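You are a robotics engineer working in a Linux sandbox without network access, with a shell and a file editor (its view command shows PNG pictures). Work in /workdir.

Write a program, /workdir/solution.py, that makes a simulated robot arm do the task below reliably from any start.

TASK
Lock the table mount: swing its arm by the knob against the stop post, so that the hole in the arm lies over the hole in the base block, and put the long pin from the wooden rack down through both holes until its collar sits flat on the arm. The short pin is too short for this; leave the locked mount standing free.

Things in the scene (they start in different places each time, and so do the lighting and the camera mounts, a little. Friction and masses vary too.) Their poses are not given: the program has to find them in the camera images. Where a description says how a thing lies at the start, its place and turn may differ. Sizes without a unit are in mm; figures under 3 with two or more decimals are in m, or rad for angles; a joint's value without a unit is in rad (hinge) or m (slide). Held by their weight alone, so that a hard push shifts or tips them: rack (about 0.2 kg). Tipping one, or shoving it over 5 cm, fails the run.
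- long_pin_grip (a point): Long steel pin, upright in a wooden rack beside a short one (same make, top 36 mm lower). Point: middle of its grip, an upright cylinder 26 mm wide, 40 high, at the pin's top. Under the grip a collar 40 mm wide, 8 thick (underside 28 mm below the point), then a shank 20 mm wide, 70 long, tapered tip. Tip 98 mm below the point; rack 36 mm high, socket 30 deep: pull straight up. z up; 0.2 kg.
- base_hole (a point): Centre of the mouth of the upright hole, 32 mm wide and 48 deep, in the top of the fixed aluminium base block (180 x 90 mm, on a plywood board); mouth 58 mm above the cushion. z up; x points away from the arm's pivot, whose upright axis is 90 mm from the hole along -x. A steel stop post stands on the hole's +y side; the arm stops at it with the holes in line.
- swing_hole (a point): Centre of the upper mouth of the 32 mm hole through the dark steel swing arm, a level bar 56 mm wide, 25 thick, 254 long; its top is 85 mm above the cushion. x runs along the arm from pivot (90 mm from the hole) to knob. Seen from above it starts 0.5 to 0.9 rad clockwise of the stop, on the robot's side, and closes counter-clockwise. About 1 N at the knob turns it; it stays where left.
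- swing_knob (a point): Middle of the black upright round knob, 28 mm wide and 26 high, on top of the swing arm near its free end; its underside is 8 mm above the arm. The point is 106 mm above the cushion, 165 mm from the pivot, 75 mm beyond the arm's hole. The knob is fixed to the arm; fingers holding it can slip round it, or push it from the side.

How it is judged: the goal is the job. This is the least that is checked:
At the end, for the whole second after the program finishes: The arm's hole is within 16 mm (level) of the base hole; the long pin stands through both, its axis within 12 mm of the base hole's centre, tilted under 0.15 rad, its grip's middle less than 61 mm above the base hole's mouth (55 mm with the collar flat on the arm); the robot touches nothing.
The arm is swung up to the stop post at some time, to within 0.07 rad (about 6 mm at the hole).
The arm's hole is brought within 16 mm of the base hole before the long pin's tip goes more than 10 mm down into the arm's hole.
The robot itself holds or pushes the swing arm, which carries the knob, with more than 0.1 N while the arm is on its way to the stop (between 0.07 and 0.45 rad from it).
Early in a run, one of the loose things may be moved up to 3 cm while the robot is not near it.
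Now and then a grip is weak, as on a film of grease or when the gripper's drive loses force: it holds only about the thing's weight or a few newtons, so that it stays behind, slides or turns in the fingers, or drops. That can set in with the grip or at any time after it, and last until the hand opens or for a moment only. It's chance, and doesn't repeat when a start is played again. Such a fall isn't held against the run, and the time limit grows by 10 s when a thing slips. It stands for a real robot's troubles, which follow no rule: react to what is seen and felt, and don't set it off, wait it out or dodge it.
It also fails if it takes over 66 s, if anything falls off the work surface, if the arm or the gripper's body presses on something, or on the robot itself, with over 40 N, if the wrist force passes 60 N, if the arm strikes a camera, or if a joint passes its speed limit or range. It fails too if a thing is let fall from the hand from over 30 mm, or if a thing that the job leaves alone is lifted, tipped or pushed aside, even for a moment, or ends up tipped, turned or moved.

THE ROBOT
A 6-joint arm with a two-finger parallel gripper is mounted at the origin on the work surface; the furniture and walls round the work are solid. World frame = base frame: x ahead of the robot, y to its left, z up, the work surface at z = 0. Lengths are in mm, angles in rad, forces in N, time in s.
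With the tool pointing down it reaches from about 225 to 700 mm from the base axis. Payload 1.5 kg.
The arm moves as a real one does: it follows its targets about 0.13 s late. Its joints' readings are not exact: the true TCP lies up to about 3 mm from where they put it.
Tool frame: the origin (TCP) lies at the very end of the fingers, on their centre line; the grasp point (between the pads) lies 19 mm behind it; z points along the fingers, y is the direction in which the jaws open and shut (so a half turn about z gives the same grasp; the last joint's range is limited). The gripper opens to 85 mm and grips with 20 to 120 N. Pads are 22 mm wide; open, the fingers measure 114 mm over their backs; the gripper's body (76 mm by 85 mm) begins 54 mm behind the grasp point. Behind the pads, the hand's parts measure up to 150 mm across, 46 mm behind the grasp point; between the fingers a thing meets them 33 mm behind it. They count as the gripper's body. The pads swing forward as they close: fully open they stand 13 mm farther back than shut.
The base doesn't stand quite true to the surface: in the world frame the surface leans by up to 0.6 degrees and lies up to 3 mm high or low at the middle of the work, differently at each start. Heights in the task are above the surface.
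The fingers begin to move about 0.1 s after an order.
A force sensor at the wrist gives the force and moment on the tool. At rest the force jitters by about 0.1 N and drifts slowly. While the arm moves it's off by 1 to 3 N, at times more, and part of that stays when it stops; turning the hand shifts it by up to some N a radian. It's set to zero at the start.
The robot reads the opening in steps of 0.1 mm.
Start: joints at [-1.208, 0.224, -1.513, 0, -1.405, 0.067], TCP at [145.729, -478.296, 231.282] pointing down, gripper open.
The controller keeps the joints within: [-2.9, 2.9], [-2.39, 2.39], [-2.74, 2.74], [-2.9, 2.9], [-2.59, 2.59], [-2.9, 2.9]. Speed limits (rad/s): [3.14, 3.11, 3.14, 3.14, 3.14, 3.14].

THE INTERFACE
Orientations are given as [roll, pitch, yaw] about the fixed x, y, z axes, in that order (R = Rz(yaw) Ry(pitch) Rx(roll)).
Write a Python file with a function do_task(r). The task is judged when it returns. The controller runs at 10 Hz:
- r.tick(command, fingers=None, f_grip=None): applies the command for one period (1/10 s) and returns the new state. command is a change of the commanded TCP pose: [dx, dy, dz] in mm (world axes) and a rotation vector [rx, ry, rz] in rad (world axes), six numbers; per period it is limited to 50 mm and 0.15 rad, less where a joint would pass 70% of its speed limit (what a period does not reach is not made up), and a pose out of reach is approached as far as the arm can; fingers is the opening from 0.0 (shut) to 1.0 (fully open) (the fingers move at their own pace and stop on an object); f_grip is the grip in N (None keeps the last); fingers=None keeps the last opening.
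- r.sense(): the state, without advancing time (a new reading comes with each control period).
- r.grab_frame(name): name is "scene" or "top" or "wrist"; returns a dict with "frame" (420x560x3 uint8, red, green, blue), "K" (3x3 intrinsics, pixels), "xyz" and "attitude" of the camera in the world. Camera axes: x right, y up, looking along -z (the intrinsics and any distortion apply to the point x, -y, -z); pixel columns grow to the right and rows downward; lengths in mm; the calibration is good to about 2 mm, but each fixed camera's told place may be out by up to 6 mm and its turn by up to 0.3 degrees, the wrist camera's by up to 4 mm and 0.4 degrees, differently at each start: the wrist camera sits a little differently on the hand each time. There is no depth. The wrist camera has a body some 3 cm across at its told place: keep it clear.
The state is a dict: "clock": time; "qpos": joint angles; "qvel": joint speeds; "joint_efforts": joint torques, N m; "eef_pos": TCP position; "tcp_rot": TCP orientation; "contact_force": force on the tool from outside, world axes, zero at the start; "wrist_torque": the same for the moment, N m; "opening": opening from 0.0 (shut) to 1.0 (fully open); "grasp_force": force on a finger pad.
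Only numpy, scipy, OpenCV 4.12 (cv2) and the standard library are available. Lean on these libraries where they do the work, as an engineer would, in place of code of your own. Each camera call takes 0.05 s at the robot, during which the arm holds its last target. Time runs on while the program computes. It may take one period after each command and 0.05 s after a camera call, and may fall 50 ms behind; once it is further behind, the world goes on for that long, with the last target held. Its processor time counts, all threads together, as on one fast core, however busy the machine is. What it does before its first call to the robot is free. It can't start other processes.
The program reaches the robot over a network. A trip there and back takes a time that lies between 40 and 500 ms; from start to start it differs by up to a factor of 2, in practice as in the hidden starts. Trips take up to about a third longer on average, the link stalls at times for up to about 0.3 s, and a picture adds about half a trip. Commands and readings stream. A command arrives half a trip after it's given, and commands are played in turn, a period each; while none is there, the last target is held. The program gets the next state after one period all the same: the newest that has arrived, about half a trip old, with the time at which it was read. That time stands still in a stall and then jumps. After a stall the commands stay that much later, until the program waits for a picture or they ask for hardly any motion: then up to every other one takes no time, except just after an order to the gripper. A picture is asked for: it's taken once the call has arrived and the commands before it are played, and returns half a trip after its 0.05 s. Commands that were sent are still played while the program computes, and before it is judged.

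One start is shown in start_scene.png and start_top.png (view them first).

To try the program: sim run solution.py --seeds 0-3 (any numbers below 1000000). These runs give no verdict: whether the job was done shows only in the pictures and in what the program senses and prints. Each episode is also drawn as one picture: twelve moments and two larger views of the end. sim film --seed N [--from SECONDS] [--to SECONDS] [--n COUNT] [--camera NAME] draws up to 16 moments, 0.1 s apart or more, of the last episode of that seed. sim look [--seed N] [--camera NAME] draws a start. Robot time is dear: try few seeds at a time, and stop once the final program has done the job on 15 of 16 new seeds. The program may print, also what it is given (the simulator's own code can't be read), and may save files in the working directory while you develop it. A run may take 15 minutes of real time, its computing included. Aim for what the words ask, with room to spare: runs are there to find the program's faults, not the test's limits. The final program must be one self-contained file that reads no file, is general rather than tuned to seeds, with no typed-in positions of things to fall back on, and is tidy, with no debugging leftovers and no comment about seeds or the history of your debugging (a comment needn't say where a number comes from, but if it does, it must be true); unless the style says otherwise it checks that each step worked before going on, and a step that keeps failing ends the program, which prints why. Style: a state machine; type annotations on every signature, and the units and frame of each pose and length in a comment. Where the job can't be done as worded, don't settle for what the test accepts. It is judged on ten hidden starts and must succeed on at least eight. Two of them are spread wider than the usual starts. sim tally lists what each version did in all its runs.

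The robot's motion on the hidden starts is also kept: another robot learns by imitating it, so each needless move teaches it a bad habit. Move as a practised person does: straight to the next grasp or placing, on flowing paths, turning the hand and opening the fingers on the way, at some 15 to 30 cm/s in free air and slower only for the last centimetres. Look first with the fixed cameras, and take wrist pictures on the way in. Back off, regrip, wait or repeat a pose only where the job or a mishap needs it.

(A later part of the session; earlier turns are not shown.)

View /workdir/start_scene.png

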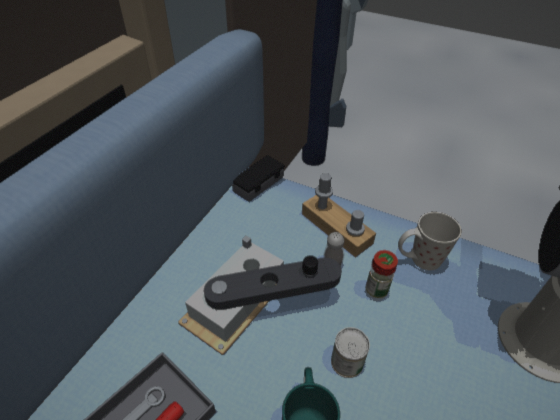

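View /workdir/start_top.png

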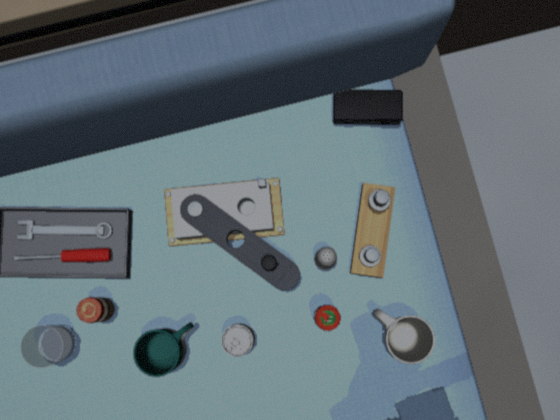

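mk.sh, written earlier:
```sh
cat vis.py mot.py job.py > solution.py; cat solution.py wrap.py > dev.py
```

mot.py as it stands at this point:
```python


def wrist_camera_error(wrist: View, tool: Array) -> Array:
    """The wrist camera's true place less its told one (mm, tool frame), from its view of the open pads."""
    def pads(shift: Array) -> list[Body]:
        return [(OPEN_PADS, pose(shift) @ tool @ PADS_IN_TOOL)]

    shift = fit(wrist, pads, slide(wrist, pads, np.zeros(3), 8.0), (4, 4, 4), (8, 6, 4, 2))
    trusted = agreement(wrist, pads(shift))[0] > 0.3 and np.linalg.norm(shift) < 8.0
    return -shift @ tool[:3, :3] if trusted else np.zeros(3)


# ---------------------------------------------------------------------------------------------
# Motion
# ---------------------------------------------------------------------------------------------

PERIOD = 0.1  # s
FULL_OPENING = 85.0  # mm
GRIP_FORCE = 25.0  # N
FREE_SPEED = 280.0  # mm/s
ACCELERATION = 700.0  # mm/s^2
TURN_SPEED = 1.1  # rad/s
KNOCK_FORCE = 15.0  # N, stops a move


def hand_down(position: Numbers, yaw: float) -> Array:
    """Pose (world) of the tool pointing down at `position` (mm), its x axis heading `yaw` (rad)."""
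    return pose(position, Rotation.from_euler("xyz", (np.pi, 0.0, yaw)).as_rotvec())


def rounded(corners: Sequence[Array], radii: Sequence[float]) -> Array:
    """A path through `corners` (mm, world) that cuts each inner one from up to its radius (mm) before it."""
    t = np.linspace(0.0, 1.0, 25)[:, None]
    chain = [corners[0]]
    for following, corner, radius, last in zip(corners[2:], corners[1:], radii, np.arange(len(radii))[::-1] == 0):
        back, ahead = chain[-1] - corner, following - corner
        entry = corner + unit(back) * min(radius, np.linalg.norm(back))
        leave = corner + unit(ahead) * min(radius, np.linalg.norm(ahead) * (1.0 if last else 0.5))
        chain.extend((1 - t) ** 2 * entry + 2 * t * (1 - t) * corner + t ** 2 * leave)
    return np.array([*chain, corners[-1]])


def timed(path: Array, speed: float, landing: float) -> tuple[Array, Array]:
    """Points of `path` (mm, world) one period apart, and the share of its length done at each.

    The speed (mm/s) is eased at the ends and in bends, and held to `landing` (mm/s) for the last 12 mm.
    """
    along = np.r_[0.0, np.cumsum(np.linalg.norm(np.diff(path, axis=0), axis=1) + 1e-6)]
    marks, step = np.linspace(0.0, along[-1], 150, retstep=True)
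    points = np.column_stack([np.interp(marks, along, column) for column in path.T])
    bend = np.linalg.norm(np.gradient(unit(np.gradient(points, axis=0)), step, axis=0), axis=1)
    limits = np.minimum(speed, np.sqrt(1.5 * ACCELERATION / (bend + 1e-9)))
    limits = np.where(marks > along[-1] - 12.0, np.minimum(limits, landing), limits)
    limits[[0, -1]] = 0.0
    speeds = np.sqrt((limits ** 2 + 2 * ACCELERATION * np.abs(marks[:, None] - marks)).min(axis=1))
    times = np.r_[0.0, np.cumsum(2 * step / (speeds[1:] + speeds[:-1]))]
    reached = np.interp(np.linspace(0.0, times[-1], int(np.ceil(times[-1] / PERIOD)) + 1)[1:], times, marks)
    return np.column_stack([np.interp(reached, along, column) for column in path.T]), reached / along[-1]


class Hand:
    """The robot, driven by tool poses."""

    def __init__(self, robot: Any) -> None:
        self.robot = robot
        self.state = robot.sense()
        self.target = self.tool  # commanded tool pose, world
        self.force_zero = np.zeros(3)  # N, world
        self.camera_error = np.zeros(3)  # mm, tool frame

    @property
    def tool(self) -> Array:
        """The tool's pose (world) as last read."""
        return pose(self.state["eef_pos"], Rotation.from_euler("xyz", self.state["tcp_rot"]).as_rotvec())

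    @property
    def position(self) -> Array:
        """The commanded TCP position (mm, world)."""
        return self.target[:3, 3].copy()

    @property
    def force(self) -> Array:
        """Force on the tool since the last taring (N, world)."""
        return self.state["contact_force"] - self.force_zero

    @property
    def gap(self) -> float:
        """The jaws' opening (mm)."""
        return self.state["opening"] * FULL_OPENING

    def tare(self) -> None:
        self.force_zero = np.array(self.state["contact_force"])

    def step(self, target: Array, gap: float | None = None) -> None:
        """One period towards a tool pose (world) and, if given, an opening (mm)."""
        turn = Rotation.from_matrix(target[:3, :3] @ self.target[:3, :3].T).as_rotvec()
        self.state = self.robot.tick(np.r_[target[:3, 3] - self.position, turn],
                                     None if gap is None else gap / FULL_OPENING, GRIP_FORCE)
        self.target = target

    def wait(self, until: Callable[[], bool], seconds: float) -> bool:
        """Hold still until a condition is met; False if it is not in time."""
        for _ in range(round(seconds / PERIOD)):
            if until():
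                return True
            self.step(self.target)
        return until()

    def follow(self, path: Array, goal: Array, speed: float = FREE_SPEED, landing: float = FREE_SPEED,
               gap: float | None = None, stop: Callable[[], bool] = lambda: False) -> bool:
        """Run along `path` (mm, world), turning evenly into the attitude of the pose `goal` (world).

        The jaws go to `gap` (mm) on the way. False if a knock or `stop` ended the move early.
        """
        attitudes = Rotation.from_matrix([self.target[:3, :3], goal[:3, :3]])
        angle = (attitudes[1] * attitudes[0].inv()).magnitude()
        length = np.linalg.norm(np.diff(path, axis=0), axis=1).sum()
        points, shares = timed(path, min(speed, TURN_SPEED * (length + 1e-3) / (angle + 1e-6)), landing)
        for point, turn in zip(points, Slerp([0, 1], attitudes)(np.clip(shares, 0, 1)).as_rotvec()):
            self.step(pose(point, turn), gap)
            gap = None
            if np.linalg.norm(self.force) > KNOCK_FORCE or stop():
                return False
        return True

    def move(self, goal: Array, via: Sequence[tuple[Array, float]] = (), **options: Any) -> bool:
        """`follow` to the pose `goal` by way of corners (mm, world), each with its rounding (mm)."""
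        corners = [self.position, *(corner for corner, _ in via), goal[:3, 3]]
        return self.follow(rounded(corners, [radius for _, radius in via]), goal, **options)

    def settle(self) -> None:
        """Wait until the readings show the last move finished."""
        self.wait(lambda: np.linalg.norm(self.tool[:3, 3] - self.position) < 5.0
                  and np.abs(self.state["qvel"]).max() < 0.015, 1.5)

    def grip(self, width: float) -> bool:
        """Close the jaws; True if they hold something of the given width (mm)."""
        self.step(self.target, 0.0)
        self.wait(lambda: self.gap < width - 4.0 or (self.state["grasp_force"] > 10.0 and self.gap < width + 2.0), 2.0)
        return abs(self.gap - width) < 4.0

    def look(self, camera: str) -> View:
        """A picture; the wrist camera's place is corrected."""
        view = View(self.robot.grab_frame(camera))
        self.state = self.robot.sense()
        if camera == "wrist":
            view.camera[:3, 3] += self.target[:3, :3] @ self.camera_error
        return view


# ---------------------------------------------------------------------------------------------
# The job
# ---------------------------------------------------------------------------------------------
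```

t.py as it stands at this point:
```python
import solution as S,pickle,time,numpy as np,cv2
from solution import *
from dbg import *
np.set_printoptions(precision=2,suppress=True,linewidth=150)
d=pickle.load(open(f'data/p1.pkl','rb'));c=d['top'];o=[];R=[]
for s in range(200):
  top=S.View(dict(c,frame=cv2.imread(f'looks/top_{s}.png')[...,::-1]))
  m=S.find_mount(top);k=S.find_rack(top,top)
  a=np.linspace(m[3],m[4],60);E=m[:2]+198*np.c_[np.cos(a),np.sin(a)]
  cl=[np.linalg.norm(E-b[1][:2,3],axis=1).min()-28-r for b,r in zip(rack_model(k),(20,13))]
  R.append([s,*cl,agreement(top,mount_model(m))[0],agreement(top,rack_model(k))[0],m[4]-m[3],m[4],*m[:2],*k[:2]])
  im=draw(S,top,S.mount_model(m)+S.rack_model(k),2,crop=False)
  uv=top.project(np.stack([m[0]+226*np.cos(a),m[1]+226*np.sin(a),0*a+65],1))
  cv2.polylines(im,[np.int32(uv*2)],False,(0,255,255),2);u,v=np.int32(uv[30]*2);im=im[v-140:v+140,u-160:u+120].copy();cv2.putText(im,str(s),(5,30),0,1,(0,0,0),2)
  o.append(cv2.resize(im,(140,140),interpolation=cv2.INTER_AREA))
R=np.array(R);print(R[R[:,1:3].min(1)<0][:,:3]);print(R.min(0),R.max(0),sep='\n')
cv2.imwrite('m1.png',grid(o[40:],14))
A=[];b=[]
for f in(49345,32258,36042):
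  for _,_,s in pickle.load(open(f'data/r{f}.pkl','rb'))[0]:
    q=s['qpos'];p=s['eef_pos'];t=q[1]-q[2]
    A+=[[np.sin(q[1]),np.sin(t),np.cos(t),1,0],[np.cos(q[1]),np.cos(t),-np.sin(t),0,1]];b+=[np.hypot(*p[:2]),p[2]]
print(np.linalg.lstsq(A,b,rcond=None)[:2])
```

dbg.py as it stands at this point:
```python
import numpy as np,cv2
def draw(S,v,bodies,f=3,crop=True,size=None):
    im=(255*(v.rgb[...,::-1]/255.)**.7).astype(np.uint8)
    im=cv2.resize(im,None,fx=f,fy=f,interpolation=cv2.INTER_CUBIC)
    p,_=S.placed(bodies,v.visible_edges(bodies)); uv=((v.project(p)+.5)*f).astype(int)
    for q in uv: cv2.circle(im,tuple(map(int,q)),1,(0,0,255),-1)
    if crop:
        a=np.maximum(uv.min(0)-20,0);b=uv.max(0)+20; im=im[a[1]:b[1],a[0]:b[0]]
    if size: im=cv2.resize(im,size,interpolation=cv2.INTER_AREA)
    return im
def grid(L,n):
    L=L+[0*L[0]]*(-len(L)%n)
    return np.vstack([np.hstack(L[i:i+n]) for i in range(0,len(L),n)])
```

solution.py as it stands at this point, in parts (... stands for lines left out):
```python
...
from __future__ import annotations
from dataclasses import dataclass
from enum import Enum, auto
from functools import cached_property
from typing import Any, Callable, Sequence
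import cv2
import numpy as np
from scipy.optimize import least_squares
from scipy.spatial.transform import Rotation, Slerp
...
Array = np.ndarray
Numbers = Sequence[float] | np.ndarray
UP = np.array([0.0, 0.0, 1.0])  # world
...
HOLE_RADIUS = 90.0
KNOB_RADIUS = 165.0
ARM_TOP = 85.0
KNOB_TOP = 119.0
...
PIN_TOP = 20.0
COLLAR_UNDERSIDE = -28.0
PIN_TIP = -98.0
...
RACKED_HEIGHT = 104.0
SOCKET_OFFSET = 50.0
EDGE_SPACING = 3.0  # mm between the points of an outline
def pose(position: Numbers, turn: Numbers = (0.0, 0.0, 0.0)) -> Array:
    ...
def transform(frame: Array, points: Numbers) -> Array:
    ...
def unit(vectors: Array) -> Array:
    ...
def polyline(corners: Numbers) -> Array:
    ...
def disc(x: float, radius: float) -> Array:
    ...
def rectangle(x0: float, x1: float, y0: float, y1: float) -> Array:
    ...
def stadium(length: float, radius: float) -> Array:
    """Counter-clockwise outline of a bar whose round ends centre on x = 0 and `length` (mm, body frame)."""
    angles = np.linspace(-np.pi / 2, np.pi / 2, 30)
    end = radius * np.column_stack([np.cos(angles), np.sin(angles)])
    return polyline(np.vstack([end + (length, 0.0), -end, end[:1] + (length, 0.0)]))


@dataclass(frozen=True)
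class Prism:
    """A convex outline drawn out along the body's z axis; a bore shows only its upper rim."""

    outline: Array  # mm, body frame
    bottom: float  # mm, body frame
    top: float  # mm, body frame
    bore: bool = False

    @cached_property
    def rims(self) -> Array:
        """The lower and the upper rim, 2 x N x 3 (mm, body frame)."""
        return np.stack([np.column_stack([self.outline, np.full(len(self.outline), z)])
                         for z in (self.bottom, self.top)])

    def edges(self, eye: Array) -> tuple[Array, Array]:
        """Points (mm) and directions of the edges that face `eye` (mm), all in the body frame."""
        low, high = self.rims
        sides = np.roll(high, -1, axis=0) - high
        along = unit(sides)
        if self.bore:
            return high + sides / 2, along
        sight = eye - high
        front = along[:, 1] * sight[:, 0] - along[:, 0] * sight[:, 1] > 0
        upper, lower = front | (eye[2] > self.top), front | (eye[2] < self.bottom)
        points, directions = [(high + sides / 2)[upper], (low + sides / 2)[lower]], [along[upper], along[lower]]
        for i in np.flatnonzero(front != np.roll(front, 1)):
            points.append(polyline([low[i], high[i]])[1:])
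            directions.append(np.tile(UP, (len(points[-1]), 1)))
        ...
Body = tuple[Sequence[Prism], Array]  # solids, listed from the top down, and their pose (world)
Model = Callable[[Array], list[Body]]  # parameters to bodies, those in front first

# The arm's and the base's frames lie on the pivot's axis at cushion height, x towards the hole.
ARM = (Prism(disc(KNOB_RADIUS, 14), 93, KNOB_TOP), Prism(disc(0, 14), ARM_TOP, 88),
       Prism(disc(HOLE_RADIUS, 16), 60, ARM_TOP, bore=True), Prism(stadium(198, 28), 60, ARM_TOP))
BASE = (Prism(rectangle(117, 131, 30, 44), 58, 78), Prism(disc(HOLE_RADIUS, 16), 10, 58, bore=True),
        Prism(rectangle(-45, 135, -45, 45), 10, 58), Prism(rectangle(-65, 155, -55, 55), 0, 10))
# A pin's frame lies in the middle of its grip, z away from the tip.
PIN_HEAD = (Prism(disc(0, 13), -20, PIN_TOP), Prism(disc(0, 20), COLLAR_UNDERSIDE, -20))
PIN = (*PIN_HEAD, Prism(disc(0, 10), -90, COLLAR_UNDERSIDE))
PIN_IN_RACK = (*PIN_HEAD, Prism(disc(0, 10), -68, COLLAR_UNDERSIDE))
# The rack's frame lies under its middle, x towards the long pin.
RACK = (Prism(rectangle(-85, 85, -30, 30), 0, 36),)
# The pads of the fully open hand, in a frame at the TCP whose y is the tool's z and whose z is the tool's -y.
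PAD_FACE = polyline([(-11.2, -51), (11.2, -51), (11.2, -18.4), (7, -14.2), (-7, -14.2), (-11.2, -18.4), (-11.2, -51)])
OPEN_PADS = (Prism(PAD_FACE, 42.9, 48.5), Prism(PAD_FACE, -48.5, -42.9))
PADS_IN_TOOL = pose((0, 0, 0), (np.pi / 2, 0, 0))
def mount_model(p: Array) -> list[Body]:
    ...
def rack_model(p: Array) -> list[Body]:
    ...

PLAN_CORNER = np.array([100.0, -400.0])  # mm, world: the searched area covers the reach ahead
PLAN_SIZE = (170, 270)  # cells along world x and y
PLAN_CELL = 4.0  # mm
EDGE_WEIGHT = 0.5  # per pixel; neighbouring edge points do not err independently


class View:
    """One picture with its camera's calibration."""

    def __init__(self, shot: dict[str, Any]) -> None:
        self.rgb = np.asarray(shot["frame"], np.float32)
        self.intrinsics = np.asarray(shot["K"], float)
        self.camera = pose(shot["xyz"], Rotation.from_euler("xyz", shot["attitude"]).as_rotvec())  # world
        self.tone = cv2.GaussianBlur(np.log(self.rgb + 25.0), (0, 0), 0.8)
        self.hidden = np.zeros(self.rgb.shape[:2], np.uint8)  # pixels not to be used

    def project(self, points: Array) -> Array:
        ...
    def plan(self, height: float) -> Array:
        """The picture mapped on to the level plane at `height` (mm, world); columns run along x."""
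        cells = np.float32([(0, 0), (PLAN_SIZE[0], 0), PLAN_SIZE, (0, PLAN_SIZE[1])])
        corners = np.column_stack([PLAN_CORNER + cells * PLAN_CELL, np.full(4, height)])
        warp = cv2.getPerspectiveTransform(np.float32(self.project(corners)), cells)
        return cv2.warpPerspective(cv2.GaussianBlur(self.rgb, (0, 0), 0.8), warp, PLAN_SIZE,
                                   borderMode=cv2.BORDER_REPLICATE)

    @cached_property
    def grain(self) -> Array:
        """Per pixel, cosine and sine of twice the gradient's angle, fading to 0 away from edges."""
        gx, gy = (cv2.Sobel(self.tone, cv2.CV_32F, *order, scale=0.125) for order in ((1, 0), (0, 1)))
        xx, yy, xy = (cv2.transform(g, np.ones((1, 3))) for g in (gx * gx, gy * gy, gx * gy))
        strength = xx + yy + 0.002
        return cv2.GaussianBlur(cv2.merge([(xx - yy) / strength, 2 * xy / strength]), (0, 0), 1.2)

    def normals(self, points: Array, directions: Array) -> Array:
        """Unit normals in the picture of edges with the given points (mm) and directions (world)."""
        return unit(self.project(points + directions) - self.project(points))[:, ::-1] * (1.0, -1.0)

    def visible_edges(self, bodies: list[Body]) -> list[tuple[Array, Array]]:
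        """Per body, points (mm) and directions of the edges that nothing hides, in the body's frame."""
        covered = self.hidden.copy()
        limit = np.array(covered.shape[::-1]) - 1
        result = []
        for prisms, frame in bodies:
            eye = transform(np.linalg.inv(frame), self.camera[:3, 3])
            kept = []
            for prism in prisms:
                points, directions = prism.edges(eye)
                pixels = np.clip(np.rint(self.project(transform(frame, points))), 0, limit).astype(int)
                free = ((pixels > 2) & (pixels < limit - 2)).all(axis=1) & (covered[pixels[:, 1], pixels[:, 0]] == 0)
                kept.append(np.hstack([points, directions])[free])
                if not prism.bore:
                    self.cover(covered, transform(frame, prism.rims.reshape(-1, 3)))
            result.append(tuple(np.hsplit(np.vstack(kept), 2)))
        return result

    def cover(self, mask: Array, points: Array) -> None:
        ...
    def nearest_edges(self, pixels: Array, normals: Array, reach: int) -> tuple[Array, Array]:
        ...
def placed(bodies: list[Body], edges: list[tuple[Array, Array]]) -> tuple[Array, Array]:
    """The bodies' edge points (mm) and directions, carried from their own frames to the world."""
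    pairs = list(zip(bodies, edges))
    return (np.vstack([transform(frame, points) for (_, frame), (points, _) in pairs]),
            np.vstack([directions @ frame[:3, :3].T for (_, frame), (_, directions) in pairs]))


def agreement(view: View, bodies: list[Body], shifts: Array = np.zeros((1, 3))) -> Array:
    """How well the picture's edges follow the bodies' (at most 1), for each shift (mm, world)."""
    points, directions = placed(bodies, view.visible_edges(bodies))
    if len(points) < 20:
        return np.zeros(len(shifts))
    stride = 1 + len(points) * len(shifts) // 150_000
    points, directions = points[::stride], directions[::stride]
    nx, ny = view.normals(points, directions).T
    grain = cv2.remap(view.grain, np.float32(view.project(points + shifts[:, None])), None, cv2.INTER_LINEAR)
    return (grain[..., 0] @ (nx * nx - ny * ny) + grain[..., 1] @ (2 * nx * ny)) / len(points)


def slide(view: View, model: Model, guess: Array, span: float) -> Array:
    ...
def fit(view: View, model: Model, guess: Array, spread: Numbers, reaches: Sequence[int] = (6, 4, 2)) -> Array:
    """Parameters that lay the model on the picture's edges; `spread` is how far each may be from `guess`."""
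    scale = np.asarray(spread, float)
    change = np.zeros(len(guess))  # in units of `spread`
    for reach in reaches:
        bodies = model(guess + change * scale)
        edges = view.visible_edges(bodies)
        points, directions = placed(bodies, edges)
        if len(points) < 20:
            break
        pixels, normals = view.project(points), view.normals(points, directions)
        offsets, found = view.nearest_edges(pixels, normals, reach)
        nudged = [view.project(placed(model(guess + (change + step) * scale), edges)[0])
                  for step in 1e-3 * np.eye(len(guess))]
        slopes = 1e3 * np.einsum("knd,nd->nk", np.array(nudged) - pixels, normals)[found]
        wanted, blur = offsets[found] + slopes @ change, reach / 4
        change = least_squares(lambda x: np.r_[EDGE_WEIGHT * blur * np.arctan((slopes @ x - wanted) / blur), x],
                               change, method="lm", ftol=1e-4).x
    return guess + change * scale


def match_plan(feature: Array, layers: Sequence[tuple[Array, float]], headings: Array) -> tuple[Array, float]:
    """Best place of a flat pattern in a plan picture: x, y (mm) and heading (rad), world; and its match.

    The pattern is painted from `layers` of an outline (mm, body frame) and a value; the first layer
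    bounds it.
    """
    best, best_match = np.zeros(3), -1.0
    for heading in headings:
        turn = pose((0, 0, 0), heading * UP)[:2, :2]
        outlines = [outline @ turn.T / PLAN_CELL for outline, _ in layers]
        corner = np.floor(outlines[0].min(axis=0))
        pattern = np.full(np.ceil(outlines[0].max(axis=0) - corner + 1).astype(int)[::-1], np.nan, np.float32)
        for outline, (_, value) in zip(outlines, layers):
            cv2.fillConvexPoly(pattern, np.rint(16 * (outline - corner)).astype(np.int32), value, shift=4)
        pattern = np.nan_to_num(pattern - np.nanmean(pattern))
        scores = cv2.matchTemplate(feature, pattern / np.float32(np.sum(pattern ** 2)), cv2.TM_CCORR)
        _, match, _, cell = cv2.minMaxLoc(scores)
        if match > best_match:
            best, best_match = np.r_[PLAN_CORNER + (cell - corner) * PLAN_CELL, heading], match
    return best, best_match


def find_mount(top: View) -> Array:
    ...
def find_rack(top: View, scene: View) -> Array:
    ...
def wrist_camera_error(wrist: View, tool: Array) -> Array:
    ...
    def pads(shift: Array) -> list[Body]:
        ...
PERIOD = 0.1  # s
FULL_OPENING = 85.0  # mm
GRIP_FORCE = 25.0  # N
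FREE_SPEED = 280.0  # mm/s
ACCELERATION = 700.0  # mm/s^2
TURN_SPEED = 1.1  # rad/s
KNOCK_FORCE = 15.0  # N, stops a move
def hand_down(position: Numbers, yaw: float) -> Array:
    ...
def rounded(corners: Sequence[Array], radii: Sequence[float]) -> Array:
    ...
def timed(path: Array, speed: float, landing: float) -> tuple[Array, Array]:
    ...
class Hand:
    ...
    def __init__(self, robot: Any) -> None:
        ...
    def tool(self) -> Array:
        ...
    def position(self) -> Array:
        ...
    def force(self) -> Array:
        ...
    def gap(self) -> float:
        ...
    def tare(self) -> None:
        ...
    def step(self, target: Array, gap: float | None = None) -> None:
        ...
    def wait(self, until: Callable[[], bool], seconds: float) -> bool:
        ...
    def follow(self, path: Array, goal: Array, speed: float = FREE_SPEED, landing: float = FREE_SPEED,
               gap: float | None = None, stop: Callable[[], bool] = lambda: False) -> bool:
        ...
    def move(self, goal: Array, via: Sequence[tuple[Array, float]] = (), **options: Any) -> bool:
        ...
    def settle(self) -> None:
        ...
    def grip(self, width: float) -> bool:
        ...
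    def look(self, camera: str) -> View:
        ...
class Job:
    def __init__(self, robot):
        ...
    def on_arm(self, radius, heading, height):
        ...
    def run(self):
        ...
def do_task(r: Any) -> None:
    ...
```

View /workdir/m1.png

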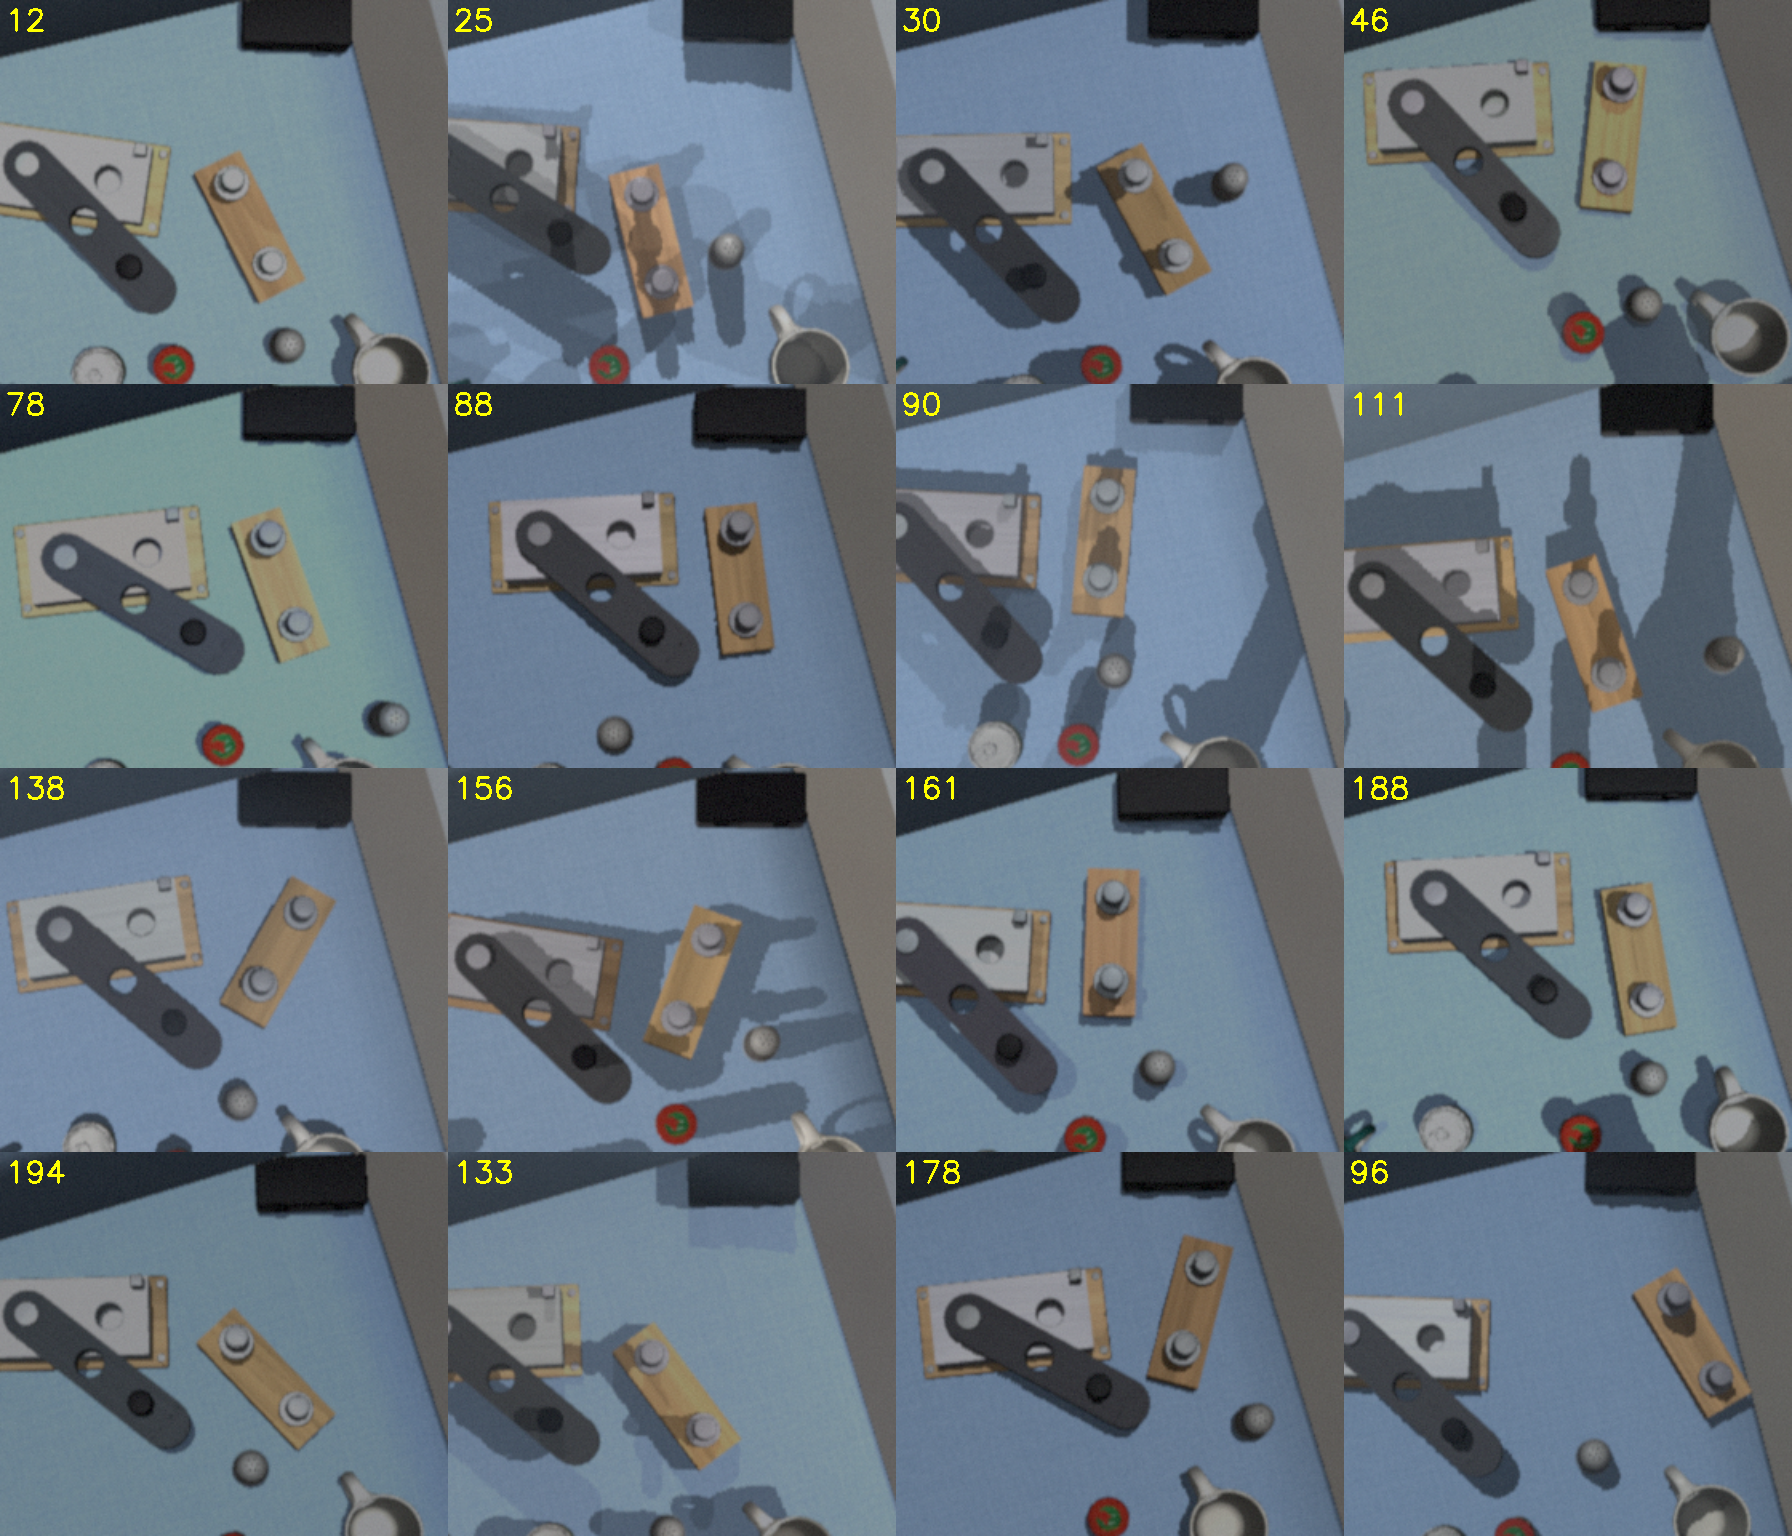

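```bash
cd /workdir; python3 - <<'E'
s=open('vis.py').read()
a=s.index("def agreement(");b=s.index("def fit(")
s=s[:a]+'''def agreement(view: View, bodies: list[Body]) -> float:
    """How well the picture's edges follow the bodies': about 0 by chance, at most 1."""
    points, directions = placed(bodies, view.visible_edges(bodies))
    return float(view.support(points[None], view.normals(points, directions))[0]) if len(points) > 20 else 0.0


def sensitivities(model: Model, params: Array, edges: list[tuple[Array, Array]]) -> Array:
    """How far each edge point moves (mm, world) for a unit change of each parameter."""
    moved = [placed(model(params + step), edges)[0] for step in 1e-5 * np.eye(len(params))]
    return (np.array(moved) - placed(model(params), edges)[0]) / 1e-5


def scan(view: View, model: Model, guess: Array, ranges: dict[int, tuple[float, float, float]]) -> Array:
    """The best parameters on a grid round `guess`; `ranges` maps an index to its first and last change and step."""
    edges = view.visible_edges(model(guess))
    points, directions = placed(model(guess), edges)
    if len(points) < 20:
        return guess
    axes = [np.arange(first, last + step / 2, step) for first, last, step in ranges.values()]
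    changes = np.zeros((np.prod([len(axis) for axis in axes]), len(guess)))
    changes[:, list(ranges)] = np.stack(np.meshgrid(*axes), axis=-1).reshape(len(changes), -1)
    some = slice(None, None, 1 + len(points) * len(changes) // 250_000)
    moved = points[some] + np.tensordot(changes, sensitivities(model, guess, edges)[:, some], 1)
    return guess + changes[view.support(moved, view.normals(points, directions)[some]).argmax()]


def slide(view: View, model: Model, guess: Array, span: float) -> Array:
    """`scan` over the first two parameters, x and y (mm, world), by up to `span` (mm) each way."""
    return scan(view, model, guess, {0: (-span, span, 2.0), 1: (-span, span, 2.0)})


'''+s[b:]
a=s.index("        nudged = [");b=s.index("        wanted, blur")
s=s[:a]+'''        nudged = view.project(points + 1e-3 * scale[:, None, None] * sensitivities(model, guess + change * scale, edges))
        slopes = 1e3 * np.einsum("knd,nd->nk", nudged - pixels, normals)[found]
'''+s[b:]
s=s.replace('''    def visible_edges(''','''    def support(self, candidates: Array, normals: Array) -> Array:
        """For each row of edge points (mm, world), how well the picture has edges there with these normals."""
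        nx, ny = normals.T
        grain = cv2.remap(self.grain, np.float32(self.project(candidates)), None, cv2.INTER_LINEAR)
        return (grain[..., 0] @ (nx * nx - ny * ny) + grain[..., 1] @ (2 * nx * ny)) / len(normals)

    def visible_edges(''')
a=s.index("def match_plan(")
s=s[:a]+'''def match_plan(feature: Array, layers: Sequence[tuple[Array, float]], turn: float) -> Array:
    """Likely places of a flat pattern in a plan picture, best first: rows of x, y (mm) and heading (rad), world.

    The pattern is painted from `layers` of an outline (mm, body frame) and a value, and is tried at
    headings up to `turn` (rad). Its first layer bounds it.
    """
    found = []
    for heading in np.arange(0.0, turn, 0.1):
        outlines = [outline @ pose((0, 0, 0), heading * UP)[:2, :2].T / PLAN_CELL for outline, _ in layers]
        corner = np.floor(outlines[0].min(axis=0))
        pattern = np.full(np.ceil(outlines[0].max(axis=0) - corner + 1).astype(int)[::-1], np.nan, np.float32)
        for outline, (_, value) in zip(outlines, layers):
            cv2.fillConvexPoly(pattern, np.rint(16 * (outline - corner)).astype(np.int32), value, shift=4)
        pattern = np.nan_to_num(pattern - np.nanmean(pattern))
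        scores = cv2.matchTemplate(np.float32(feature), pattern / np.sum(pattern ** 2), cv2.TM_CCORR)
        _, match, _, cell = cv2.minMaxLoc(scores)
        found.append(np.r_[PLAN_CORNER + (cell - corner) * PLAN_CELL, heading, match])
    found = np.array(found)
    peaks = found[(found[:, 3] >= np.roll(found[:, 3], 1)) & (found[:, 3] >= np.roll(found[:, 3], -1))]
    return peaks[np.argsort(-peaks[:, 3]), :3]


def best_of(view: View, model: Model, options: Sequence[Array]) -> Array:
    """The parameters among `options` that agree best with the picture."""
    return max(options, key=lambda p: agreement(view, model(p)))


def find_mount(top: View) -> Array:
    """Parameters of `mount_model` from the top camera's picture."""
    def arm_model(p: Array) -> list[Body]:
        return mount_model(np.r_[p, 0.0])[:1]

    brightness = np.log(top.plan(ARM_TOP).mean(axis=2) + 10.0)
    darkness = np.clip((np.median(brightness) - brightness) / 0.45, 0.0, 1.0)
    layers = [(stadium(198, 40), 0.0), (stadium(198, 26), 1.0), (disc(0, 13), 0.0), (disc(HOLE_RADIUS, 13), 0.4)]
    mounts = []
    for x, y, heading in match_plan(darkness, layers, 2 * np.pi)[:3]:
        arm = fit(top, arm_model, slide(top, arm_model, np.array([x, y, 0.0, heading]), 12.0), (5, 5, 0.01, 0.1))
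        mounts += [np.r_[arm, arm[3] + gap] for gap in np.arange(0.3, 1.15, 0.04)]
    return fit(top, mount_model, best_of(top, mount_model, mounts), (3, 3, 0.01, 0.03, 0.05), (3, 2))


def find_rack(top: View, scene: View) -> Array:
    """Parameters of `rack_model`: the place from the top camera, the long pin's end from the side one."""
    red, _, blue = cv2.split(top.plan(RACK[0].top))
    wood = np.clip((red - blue) / (red + blue + 10.0) / 0.12, 0.0, 1.0)
    layers = [(rectangle(-95, 95, -40, 40), 0.0), (rectangle(-83, 83, -28, 28), 1.0),
              (disc(SOCKET_OFFSET, 18), 0.0), (disc(-SOCKET_OFFSET, 18), 0.0)]
    x, y, heading = match_plan(wood, layers, np.pi)[0]
    options = [fit(top, rack_model, np.array([x, y, 0.0, heading + flip]), (5, 5, 0.01, 0.1), (4, 2))
               for flip in (0.0, np.pi)]
    return max(options, key=lambda p: agreement(scene, rack_model(slide(scene, rack_model, p, 20.0))))
'''
s=s.replace("PIN = (*PIN_HEAD, Prism(disc(0, 10), -90, COLLAR_UNDERSIDE))","PIN = (*PIN_HEAD, Prism(disc(0, 10), -90, COLLAR_UNDERSIDE))")
open('vis.py','w').write(s)
s=open('mot.py').read()
s=s.replace("agreement(wrist, pads(shift))[0]","agreement(wrist, pads(shift))")
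s=s.replace('''            view.camera[:3, 3] += self.target[:3, :3] @ self.camera_error
''','''            view.camera[:3, 3] += self.target[:3, :3] @ self.camera_error
''')
open('mot.py','w').write(s)
E
sh mk.sh
cat > t.py <<'E'
import solution as S,pickle,time,numpy as np,cv2
from solution import *
from dbg import *
np.set_printoptions(precision=3,suppress=True,linewidth=150)
d=pickle.load(open(f'data/p1.pkl','rb'));c=d['top'];R=[]
for s in range(200):
  top=S.View(dict(c,frame=cv2.imread(f'looks/top_{s}.png')[...,::-1]));t=time.process_time()
  m=S.find_mount(top);k=S.find_rack(top,top);t=time.process_time()-t
  R.append([agreement(top,mount_model(m)),agreement(top,rack_model(k)),m[4]-m[3],m[4],t])
R=np.array(R);print(R.min(0),R.max(0),R.argmin(0),sep='\n')
o=[]
for f,err in((49345,(-1.082,-.76,1.393)),(32258,(1.23,-1.934,.699)),(36042,(1.522,-.648,-1.589))):
  log,pics=pickle.load(open(f'data/r{f}.pkl','rb'))
  R0=Rotation.from_euler('xyz',pics[2][3]['tcp_rot']).as_matrix();v=View(pics[2][2]);T0=pose(pics[2][3]['eef_pos']);T0[:3,:3]=R0
  M=np.linalg.inv(T0)@v.camera
  v=View(pics[5][2]);T=v.camera@np.linalg.inv(M);v.camera[:3,3]+=T[:3,:3]@err
  g=pics[5][3]['opening']*85/2
  for sg in(1,-1):
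    v.cover(v.hidden,transform(T,[(x,sg*(g+y),z) for x in(-11,11) for y,z in((-1,0),(8,0),(14,-8),(-1,-50),(14,-50))]))
    v.cover(v.hidden,transform(T,[(x,sg*(g+y),z) for x in(-20,20) for y,z in((0,-42),(22,-42),(-1,-70),(45,-70))]))
  mod=lambda p:[(PIN,T@pose(p[:3],(p[3],p[4],0))@pose((0,0,0),(np.pi,0,0)))]
  p0=scan(v,mod,np.array([0,0,-13.,0,0]),{0:(-12,12,1.5),2:(-8,30,2),4:(-.16,.16,.08)})
  p=fit(v,mod,p0,(2,1,2,.02,.05));print(p0,p,agreement(v,mod(p)))
  v.rgb[v.hidden>0]+=(30,0,0)
  o.append(draw(S,v,mod(p),4,crop=False)[750:,600:1800])
cv2.imwrite('m0.png',cv2.resize(grid(o,2),None,fx=.75,fy=.75))
E
python3 t.py
```

View /workdir/m0.png

```text
[0.128 0.487 0.494 4.448 0.351]
[0.724 0.702 0.896 4.91  0.614]
[ 45 146  25  45   0]
[  0.   0. -11.   0.   0.] [ 0.236  0.27  -9.884 -0.006 -0.005] 0.3852383509035299
[-1.5  0.  -9.   0.   0. ] [-1.231  0.437 -9.147  0.004  0.002] 0.5422417536881258
[ -7.5    0.   -21.     0.     0.08] [ -7.476   0.109 -20.774  -0.001   0.087] 0.292594586137529
```

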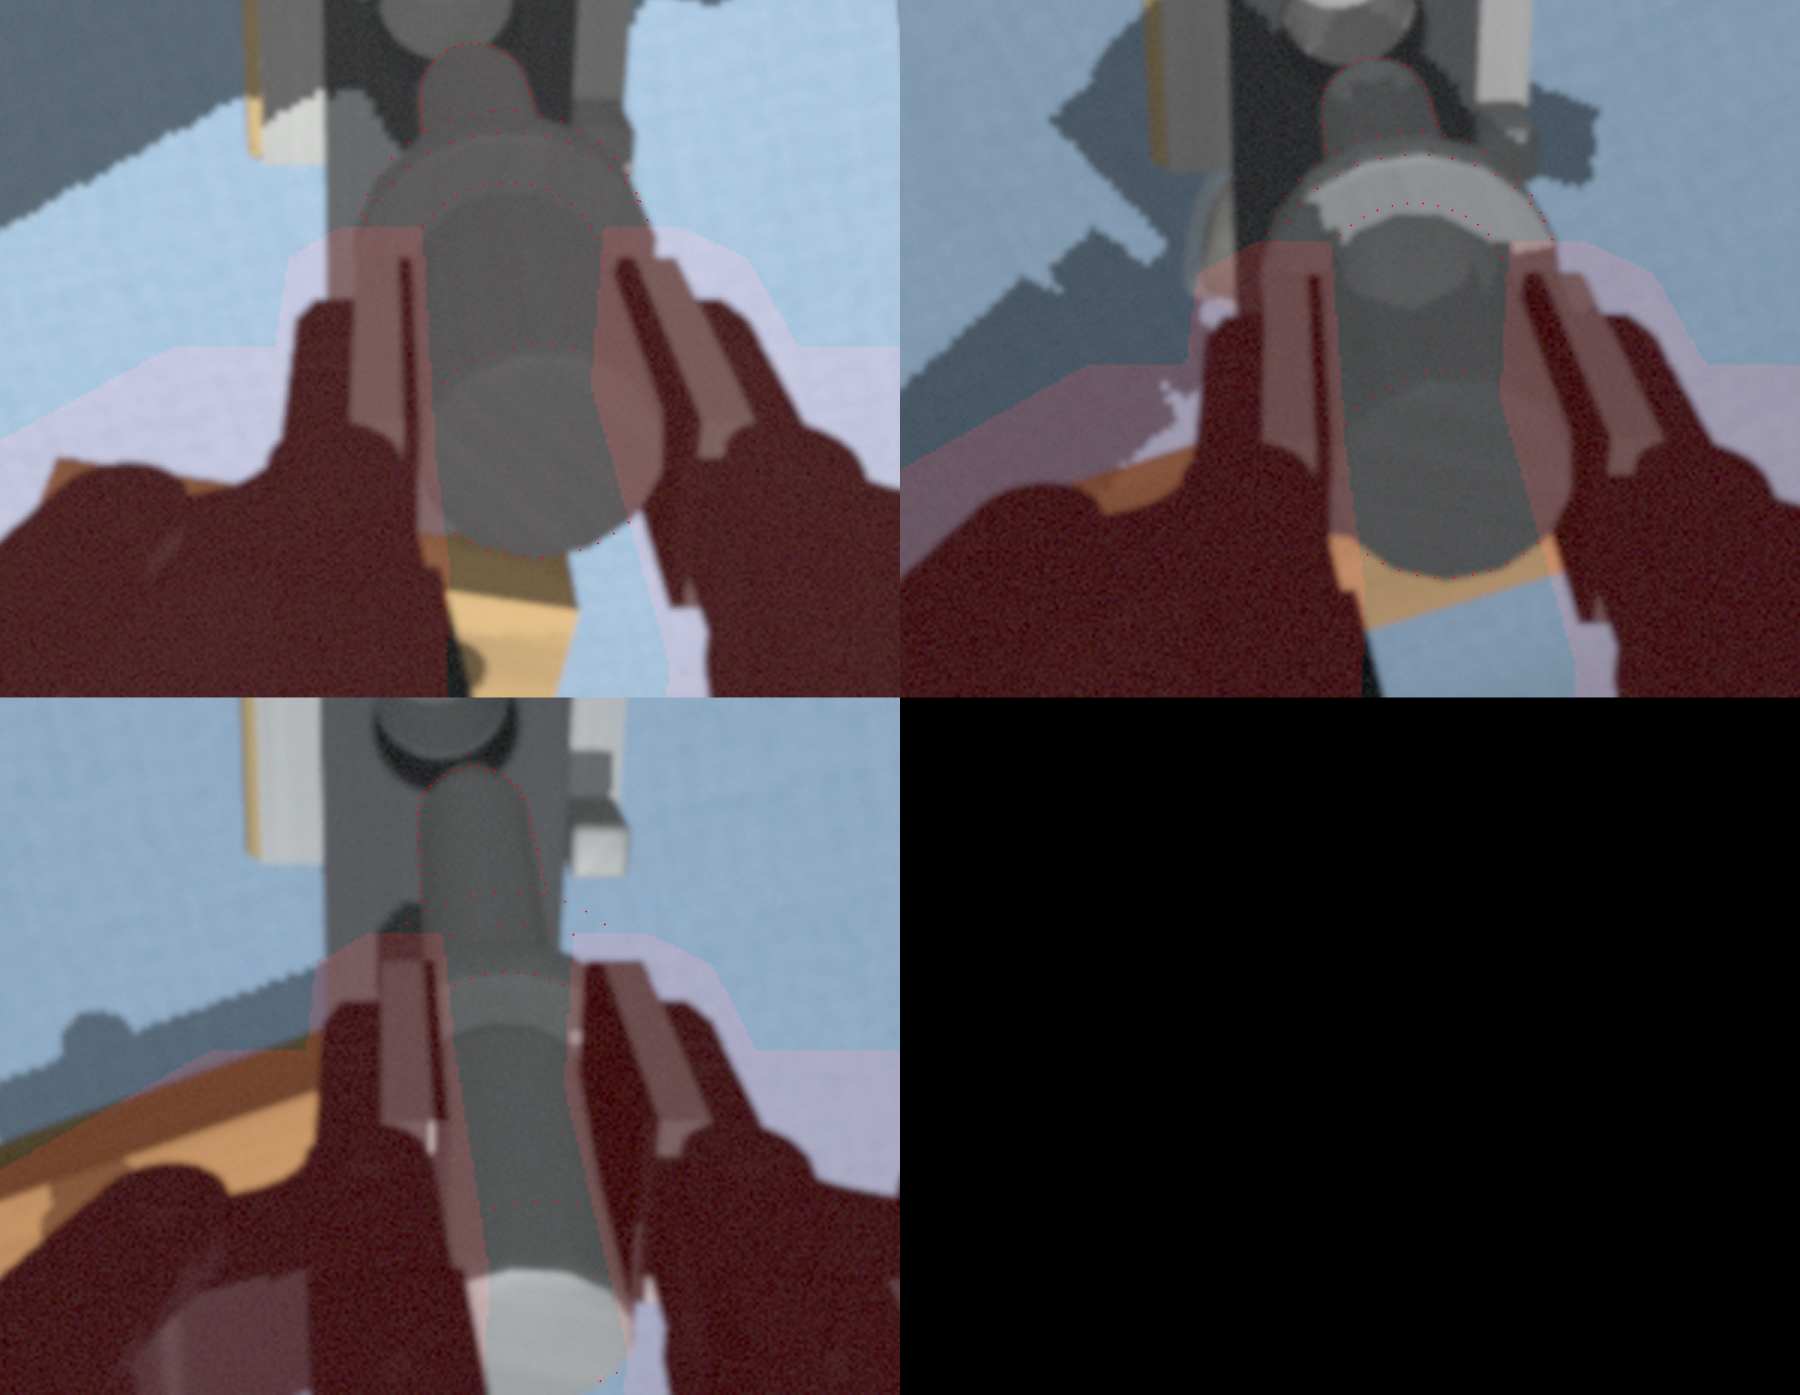

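```bash
cd /workdir; cat > t2.py <<'E'
import solution as S,pickle,time,numpy as np,cv2
from solution import *
from dbg import *
np.set_printoptions(precision=3,suppress=True,linewidth=150)
d=pickle.load(open(f'data/p1.pkl','rb'));c=d['top'];o=[]
for s in (45,96):
  top=S.View(dict(c,frame=cv2.imread(f'looks/top_{s}.png')[...,::-1]))
  brightness = np.log(top.plan(ARM_TOP).mean(axis=2) + 10.0)
  darkness = np.clip((np.median(brightness) - brightness) / 0.45, 0.0, 1.0)
  layers = [(stadium(198, 40), 0.0), (stadium(198, 26), 1.0), (disc(0, 13), 0.0), (disc(HOLE_RADIUS, 13), 0.4)]
  print(match_plan(darkness,layers,2*np.pi));m=find_mount(top);print(m)
  o+=[draw(S,top,mount_model(m),1,crop=False),cv2.resize(cv2.cvtColor(np.uint8(darkness*255),8),(560,420))]
cv2.imwrite('m0.png',grid(o,2))
E
python3 t2.py
```

View /workdir/m0.png

```text
[[208.   76.    0.8]
 [372.  240.    3.9]
 [272.  608.    4.5]
 [212.  380.    1.3]
 [352.  436.    1.6]
 [552.  276.    3.3]
 [320.  248.    0.1]
 [412.  424.    4.9]
 [196.  236.    5.5]
 [200.  240.    5.3]
 [468.  468.    2.3]]
[377.807 251.716  -0.      3.897   4.448]
[[492.  392.    4. ]
 [340.  224.    0.8]
 [220.  168.    0.5]
 [224.  592.    4.8]
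 [520.  500.    3.1]
 [236.  600.    4.6]
 [256.  360.    1.7]
 [284.  500.    0. ]
 [488.  460.    2.1]
 [364.  484.    2.7]]
[495.617 390.391  -0.      3.975   4.682]
```

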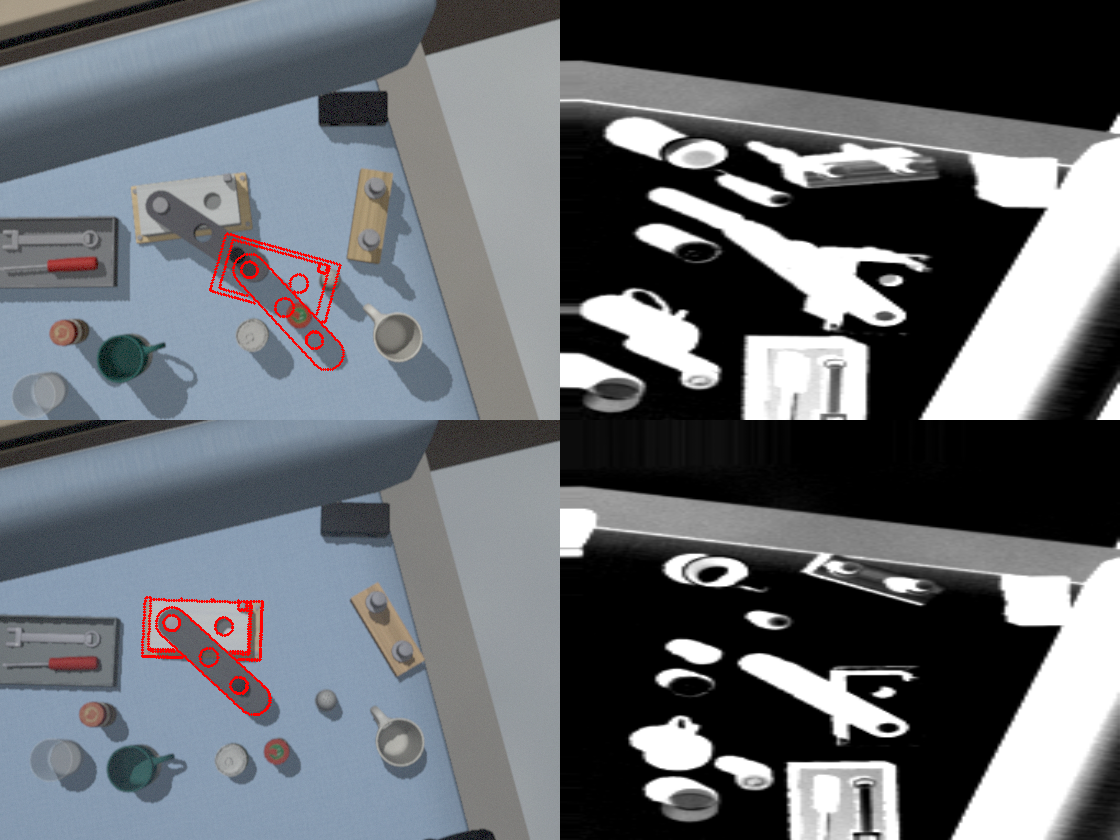

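```bash
cd /workdir; python3 - <<'E'
s=open('vis.py').read()
a=s.index("    def plan(");b=s.index("    def normals(")
s=s[:a]+'''    @cached_property
    def grain(self) -> Array:
        return edge_grain(self.tone, 1.2)

    def plan_grain(self, height: float) -> Array:
        """`edge_grain` on the level plane at `height` (mm, world), in plan cells; columns run along x."""
        size = (2 * PLAN_SIZE[0], 2 * PLAN_SIZE[1])
        half_cells = np.float32([(0, 0), (size[0], 0), size, (0, size[1])])
        corners = np.column_stack([PLAN_CORNER + half_cells * PLAN_CELL / 2, np.full(4, height)])
        warp = cv2.getPerspectiveTransform(np.float32(self.project(corners)), half_cells)
        seen = cv2.warpPerspective(np.float32(self.hidden == 0), warp, size)
        plan = cv2.warpPerspective(self.tone, warp, size, borderMode=cv2.BORDER_REPLICATE)
        return np.ascontiguousarray((edge_grain(plan, 1.5) * seen[..., None])[::2, ::2])

'''+s[b:]
s=s.replace('''class View:''','''def edge_grain(tone: Array, blur: float) -> Array:
    """Per pixel, cosine and sine of twice the gradient's angle, fading to 0 away from edges."""
    gx, gy = (cv2.Sobel(tone, cv2.CV_32F, *order, scale=0.125) for order in ((1, 0), (0, 1)))
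    xx, yy, xy = (cv2.transform(g, np.ones((1, 3))) for g in (gx * gx, gy * gy, gx * gy))
    strength = xx + yy + 0.002
    return cv2.GaussianBlur(cv2.merge([(xx - yy) / strength, 2 * xy / strength]), (0, 0), blur)


class View:''')
s=s.replace('''        self.rgb = np.asarray(shot["frame"], np.float32)
''','').replace("np.log(self.rgb + 25.0)",'np.log(np.float32(shot["frame"]) + 25.0)').replace("self.rgb.shape","self.tone.shape")
a=s.index("def match_plan(");b=s.index("def best_of(")
s=s[:a]+'''def match_plan(view: View, outlines: Sequence[Array], height: float, turn: float) -> Array:
    """Likely places of flat outlines (mm, body frame) that lie at `height` (mm, world).

    Headings up to `turn` (rad) are tried. Returns rows of x, y (mm) and heading (rad), world, best first.
    """
    grain = view.plan_grain(height)
    sides = np.vstack([np.roll(outline, -1, axis=0) - outline for outline in outlines]) @ (1, 1j)
    middles = np.vstack(outlines) @ (1, 1j) + sides / 2
    found = []
    for heading in np.arange(0.0, turn, 0.08):
        spin = np.exp(1j * heading)
        cells = np.rint(np.column_stack([(middles * spin).real, (middles * spin).imag]) / PLAN_CELL).astype(int)
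        corner = cells.min(axis=0)
        pattern = np.zeros((cells.max(axis=0) - corner + 1)[::-1], np.complex64)
        np.add.at(pattern, tuple((cells - corner).T[::-1]), -(sides * spin) ** 2 / np.abs(sides))
        _, match, _, cell = cv2.minMaxLoc(cv2.matchTemplate(grain, cv2.merge([pattern.real, pattern.imag]), cv2.TM_CCORR))
        found.append(np.r_[PLAN_CORNER + (cell - corner) * PLAN_CELL, heading, match])
    found = np.array(found)
    peaks = found[(found[:, 3] >= np.roll(found[:, 3], 1)) & (found[:, 3] >= np.roll(found[:, 3], -1))]
    match_plan.last=peaks[np.argsort(-peaks[:, 3])]
    return peaks[np.argsort(-peaks[:, 3]), :3]


'''+s[b:]
a=s.index("def find_mount(")
s=s[:a]+'''def find_mount(top: View) -> Array | None:
    """Parameters of `mount_model` from the top camera's picture."""
    def arm_model(p: Array) -> list[Body]:
        return mount_model(np.r_[p, 0.0])[:1]

    for x, y, heading in match_plan(top, [prism.outline for prism in ARM], ARM_TOP, 2 * np.pi)[:5]:
        arm = fit(top, arm_model, np.array([x, y, 0.0, heading]), (5, 5, 0.01, 0.1))
        mount = best_of(top, mount_model, [np.r_[arm, arm[3] + gap] for gap in np.arange(0.0, 1.2, 0.04)])
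        mount = fit(top, mount_model, mount, (3, 3, 0.01, 0.03, 0.05), (3, 2))
        if agreement(top, mount_model(mount)) > 0.4:
            return mount
    return None


def find_rack(top: View, scene: View) -> Array | None:
    """Parameters of `rack_model`: the place from the top camera, the long pin's end from the side one."""
    outlines = [RACK[0].outline, disc(SOCKET_OFFSET, 19), disc(-SOCKET_OFFSET, 19)]
    for x, y, heading in match_plan(top, outlines, RACK[0].top, np.pi)[:5]:
        options = [fit(top, rack_model, np.array([x, y, 0.0, heading + flip]), (5, 5, 0.01, 0.1), (4, 2))
                   for flip in (0.0, np.pi)]
        rack = max(options, key=lambda p: agreement(scene, rack_model(slide(scene, rack_model, p, 20.0))))
        if agreement(top, rack_model(rack)) > 0.35:
            return rack
    return None
'''
s=s.replace("Prism(disc(0, 13), -20, PIN_TOP), Prism(disc(0, 20), COLLAR","Prism(disc(0, 12.6), -20, PIN_TOP), Prism(disc(0, 19.5), COLLAR").replace("disc(0, 10)","disc(0, 9.7)")
open('vis.py','w').write(s)
s=open('dbg.py').read()
s=s.replace("(v.rgb[...,::-1]/255.)","(np.clip(np.exp(v.tone)-25,0,255)[...,::-1]/255.)")
open('dbg.py','w').write(s)
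E
sh mk.sh
cat > t2.py <<'E'
import solution as S,pickle,time,numpy as np,cv2
from solution import *
np.set_printoptions(precision=3,suppress=True,linewidth=150)
d=pickle.load(open(f'data/p1.pkl','rb'));c=d['top'];R=[]
for s in range(200):
  top=S.View(dict(c,frame=cv2.imread(f'looks/top_{s}.png')[...,::-1]));t=time.process_time()
  m=S.find_mount(top);L=match_plan.last;k=S.find_rack(top,top);K=match_plan.last;t=time.process_time()-t
  if m is None or k is None: print(s,m,k,K[:4]);continue
  r=[]
  for p,Q in((m,L),(k,K)):
    ok=np.linalg.norm(Q[:,:2]-p[:2],axis=1)<20; r.append(Q[ok,3].max()/Q[~ok,3].max())
  R.append([agreement(top,mount_model(m)),agreement(top,rack_model(k)),m[4]-m[3],m[4],t,*r,*k[:2]])
R=np.array(R);print(R.min(0),np.median(R,0),R.max(0),R.argmin(0),sep='\n');print(np.sort(R[:,5:7],0)[:8].T)
E
python3 t2.py
```

```text
[  0.531   0.486   0.493   4.524   0.567   1.176   1.03  381.256 -26.848]
[  0.658   0.62    0.718   4.7     0.812   1.359   1.35  500.893  68.439]
[  0.724   0.706   0.894   4.911   0.885   1.58    2.195 567.22  181.172]
[146 146  25  79   0 126 110  64  66]
[[1.176 1.204 1.211 1.211 1.214 1.222 1.223 1.225]
 [1.03  1.035 1.073 1.092 1.129 1.134 1.135 1.135]]
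```

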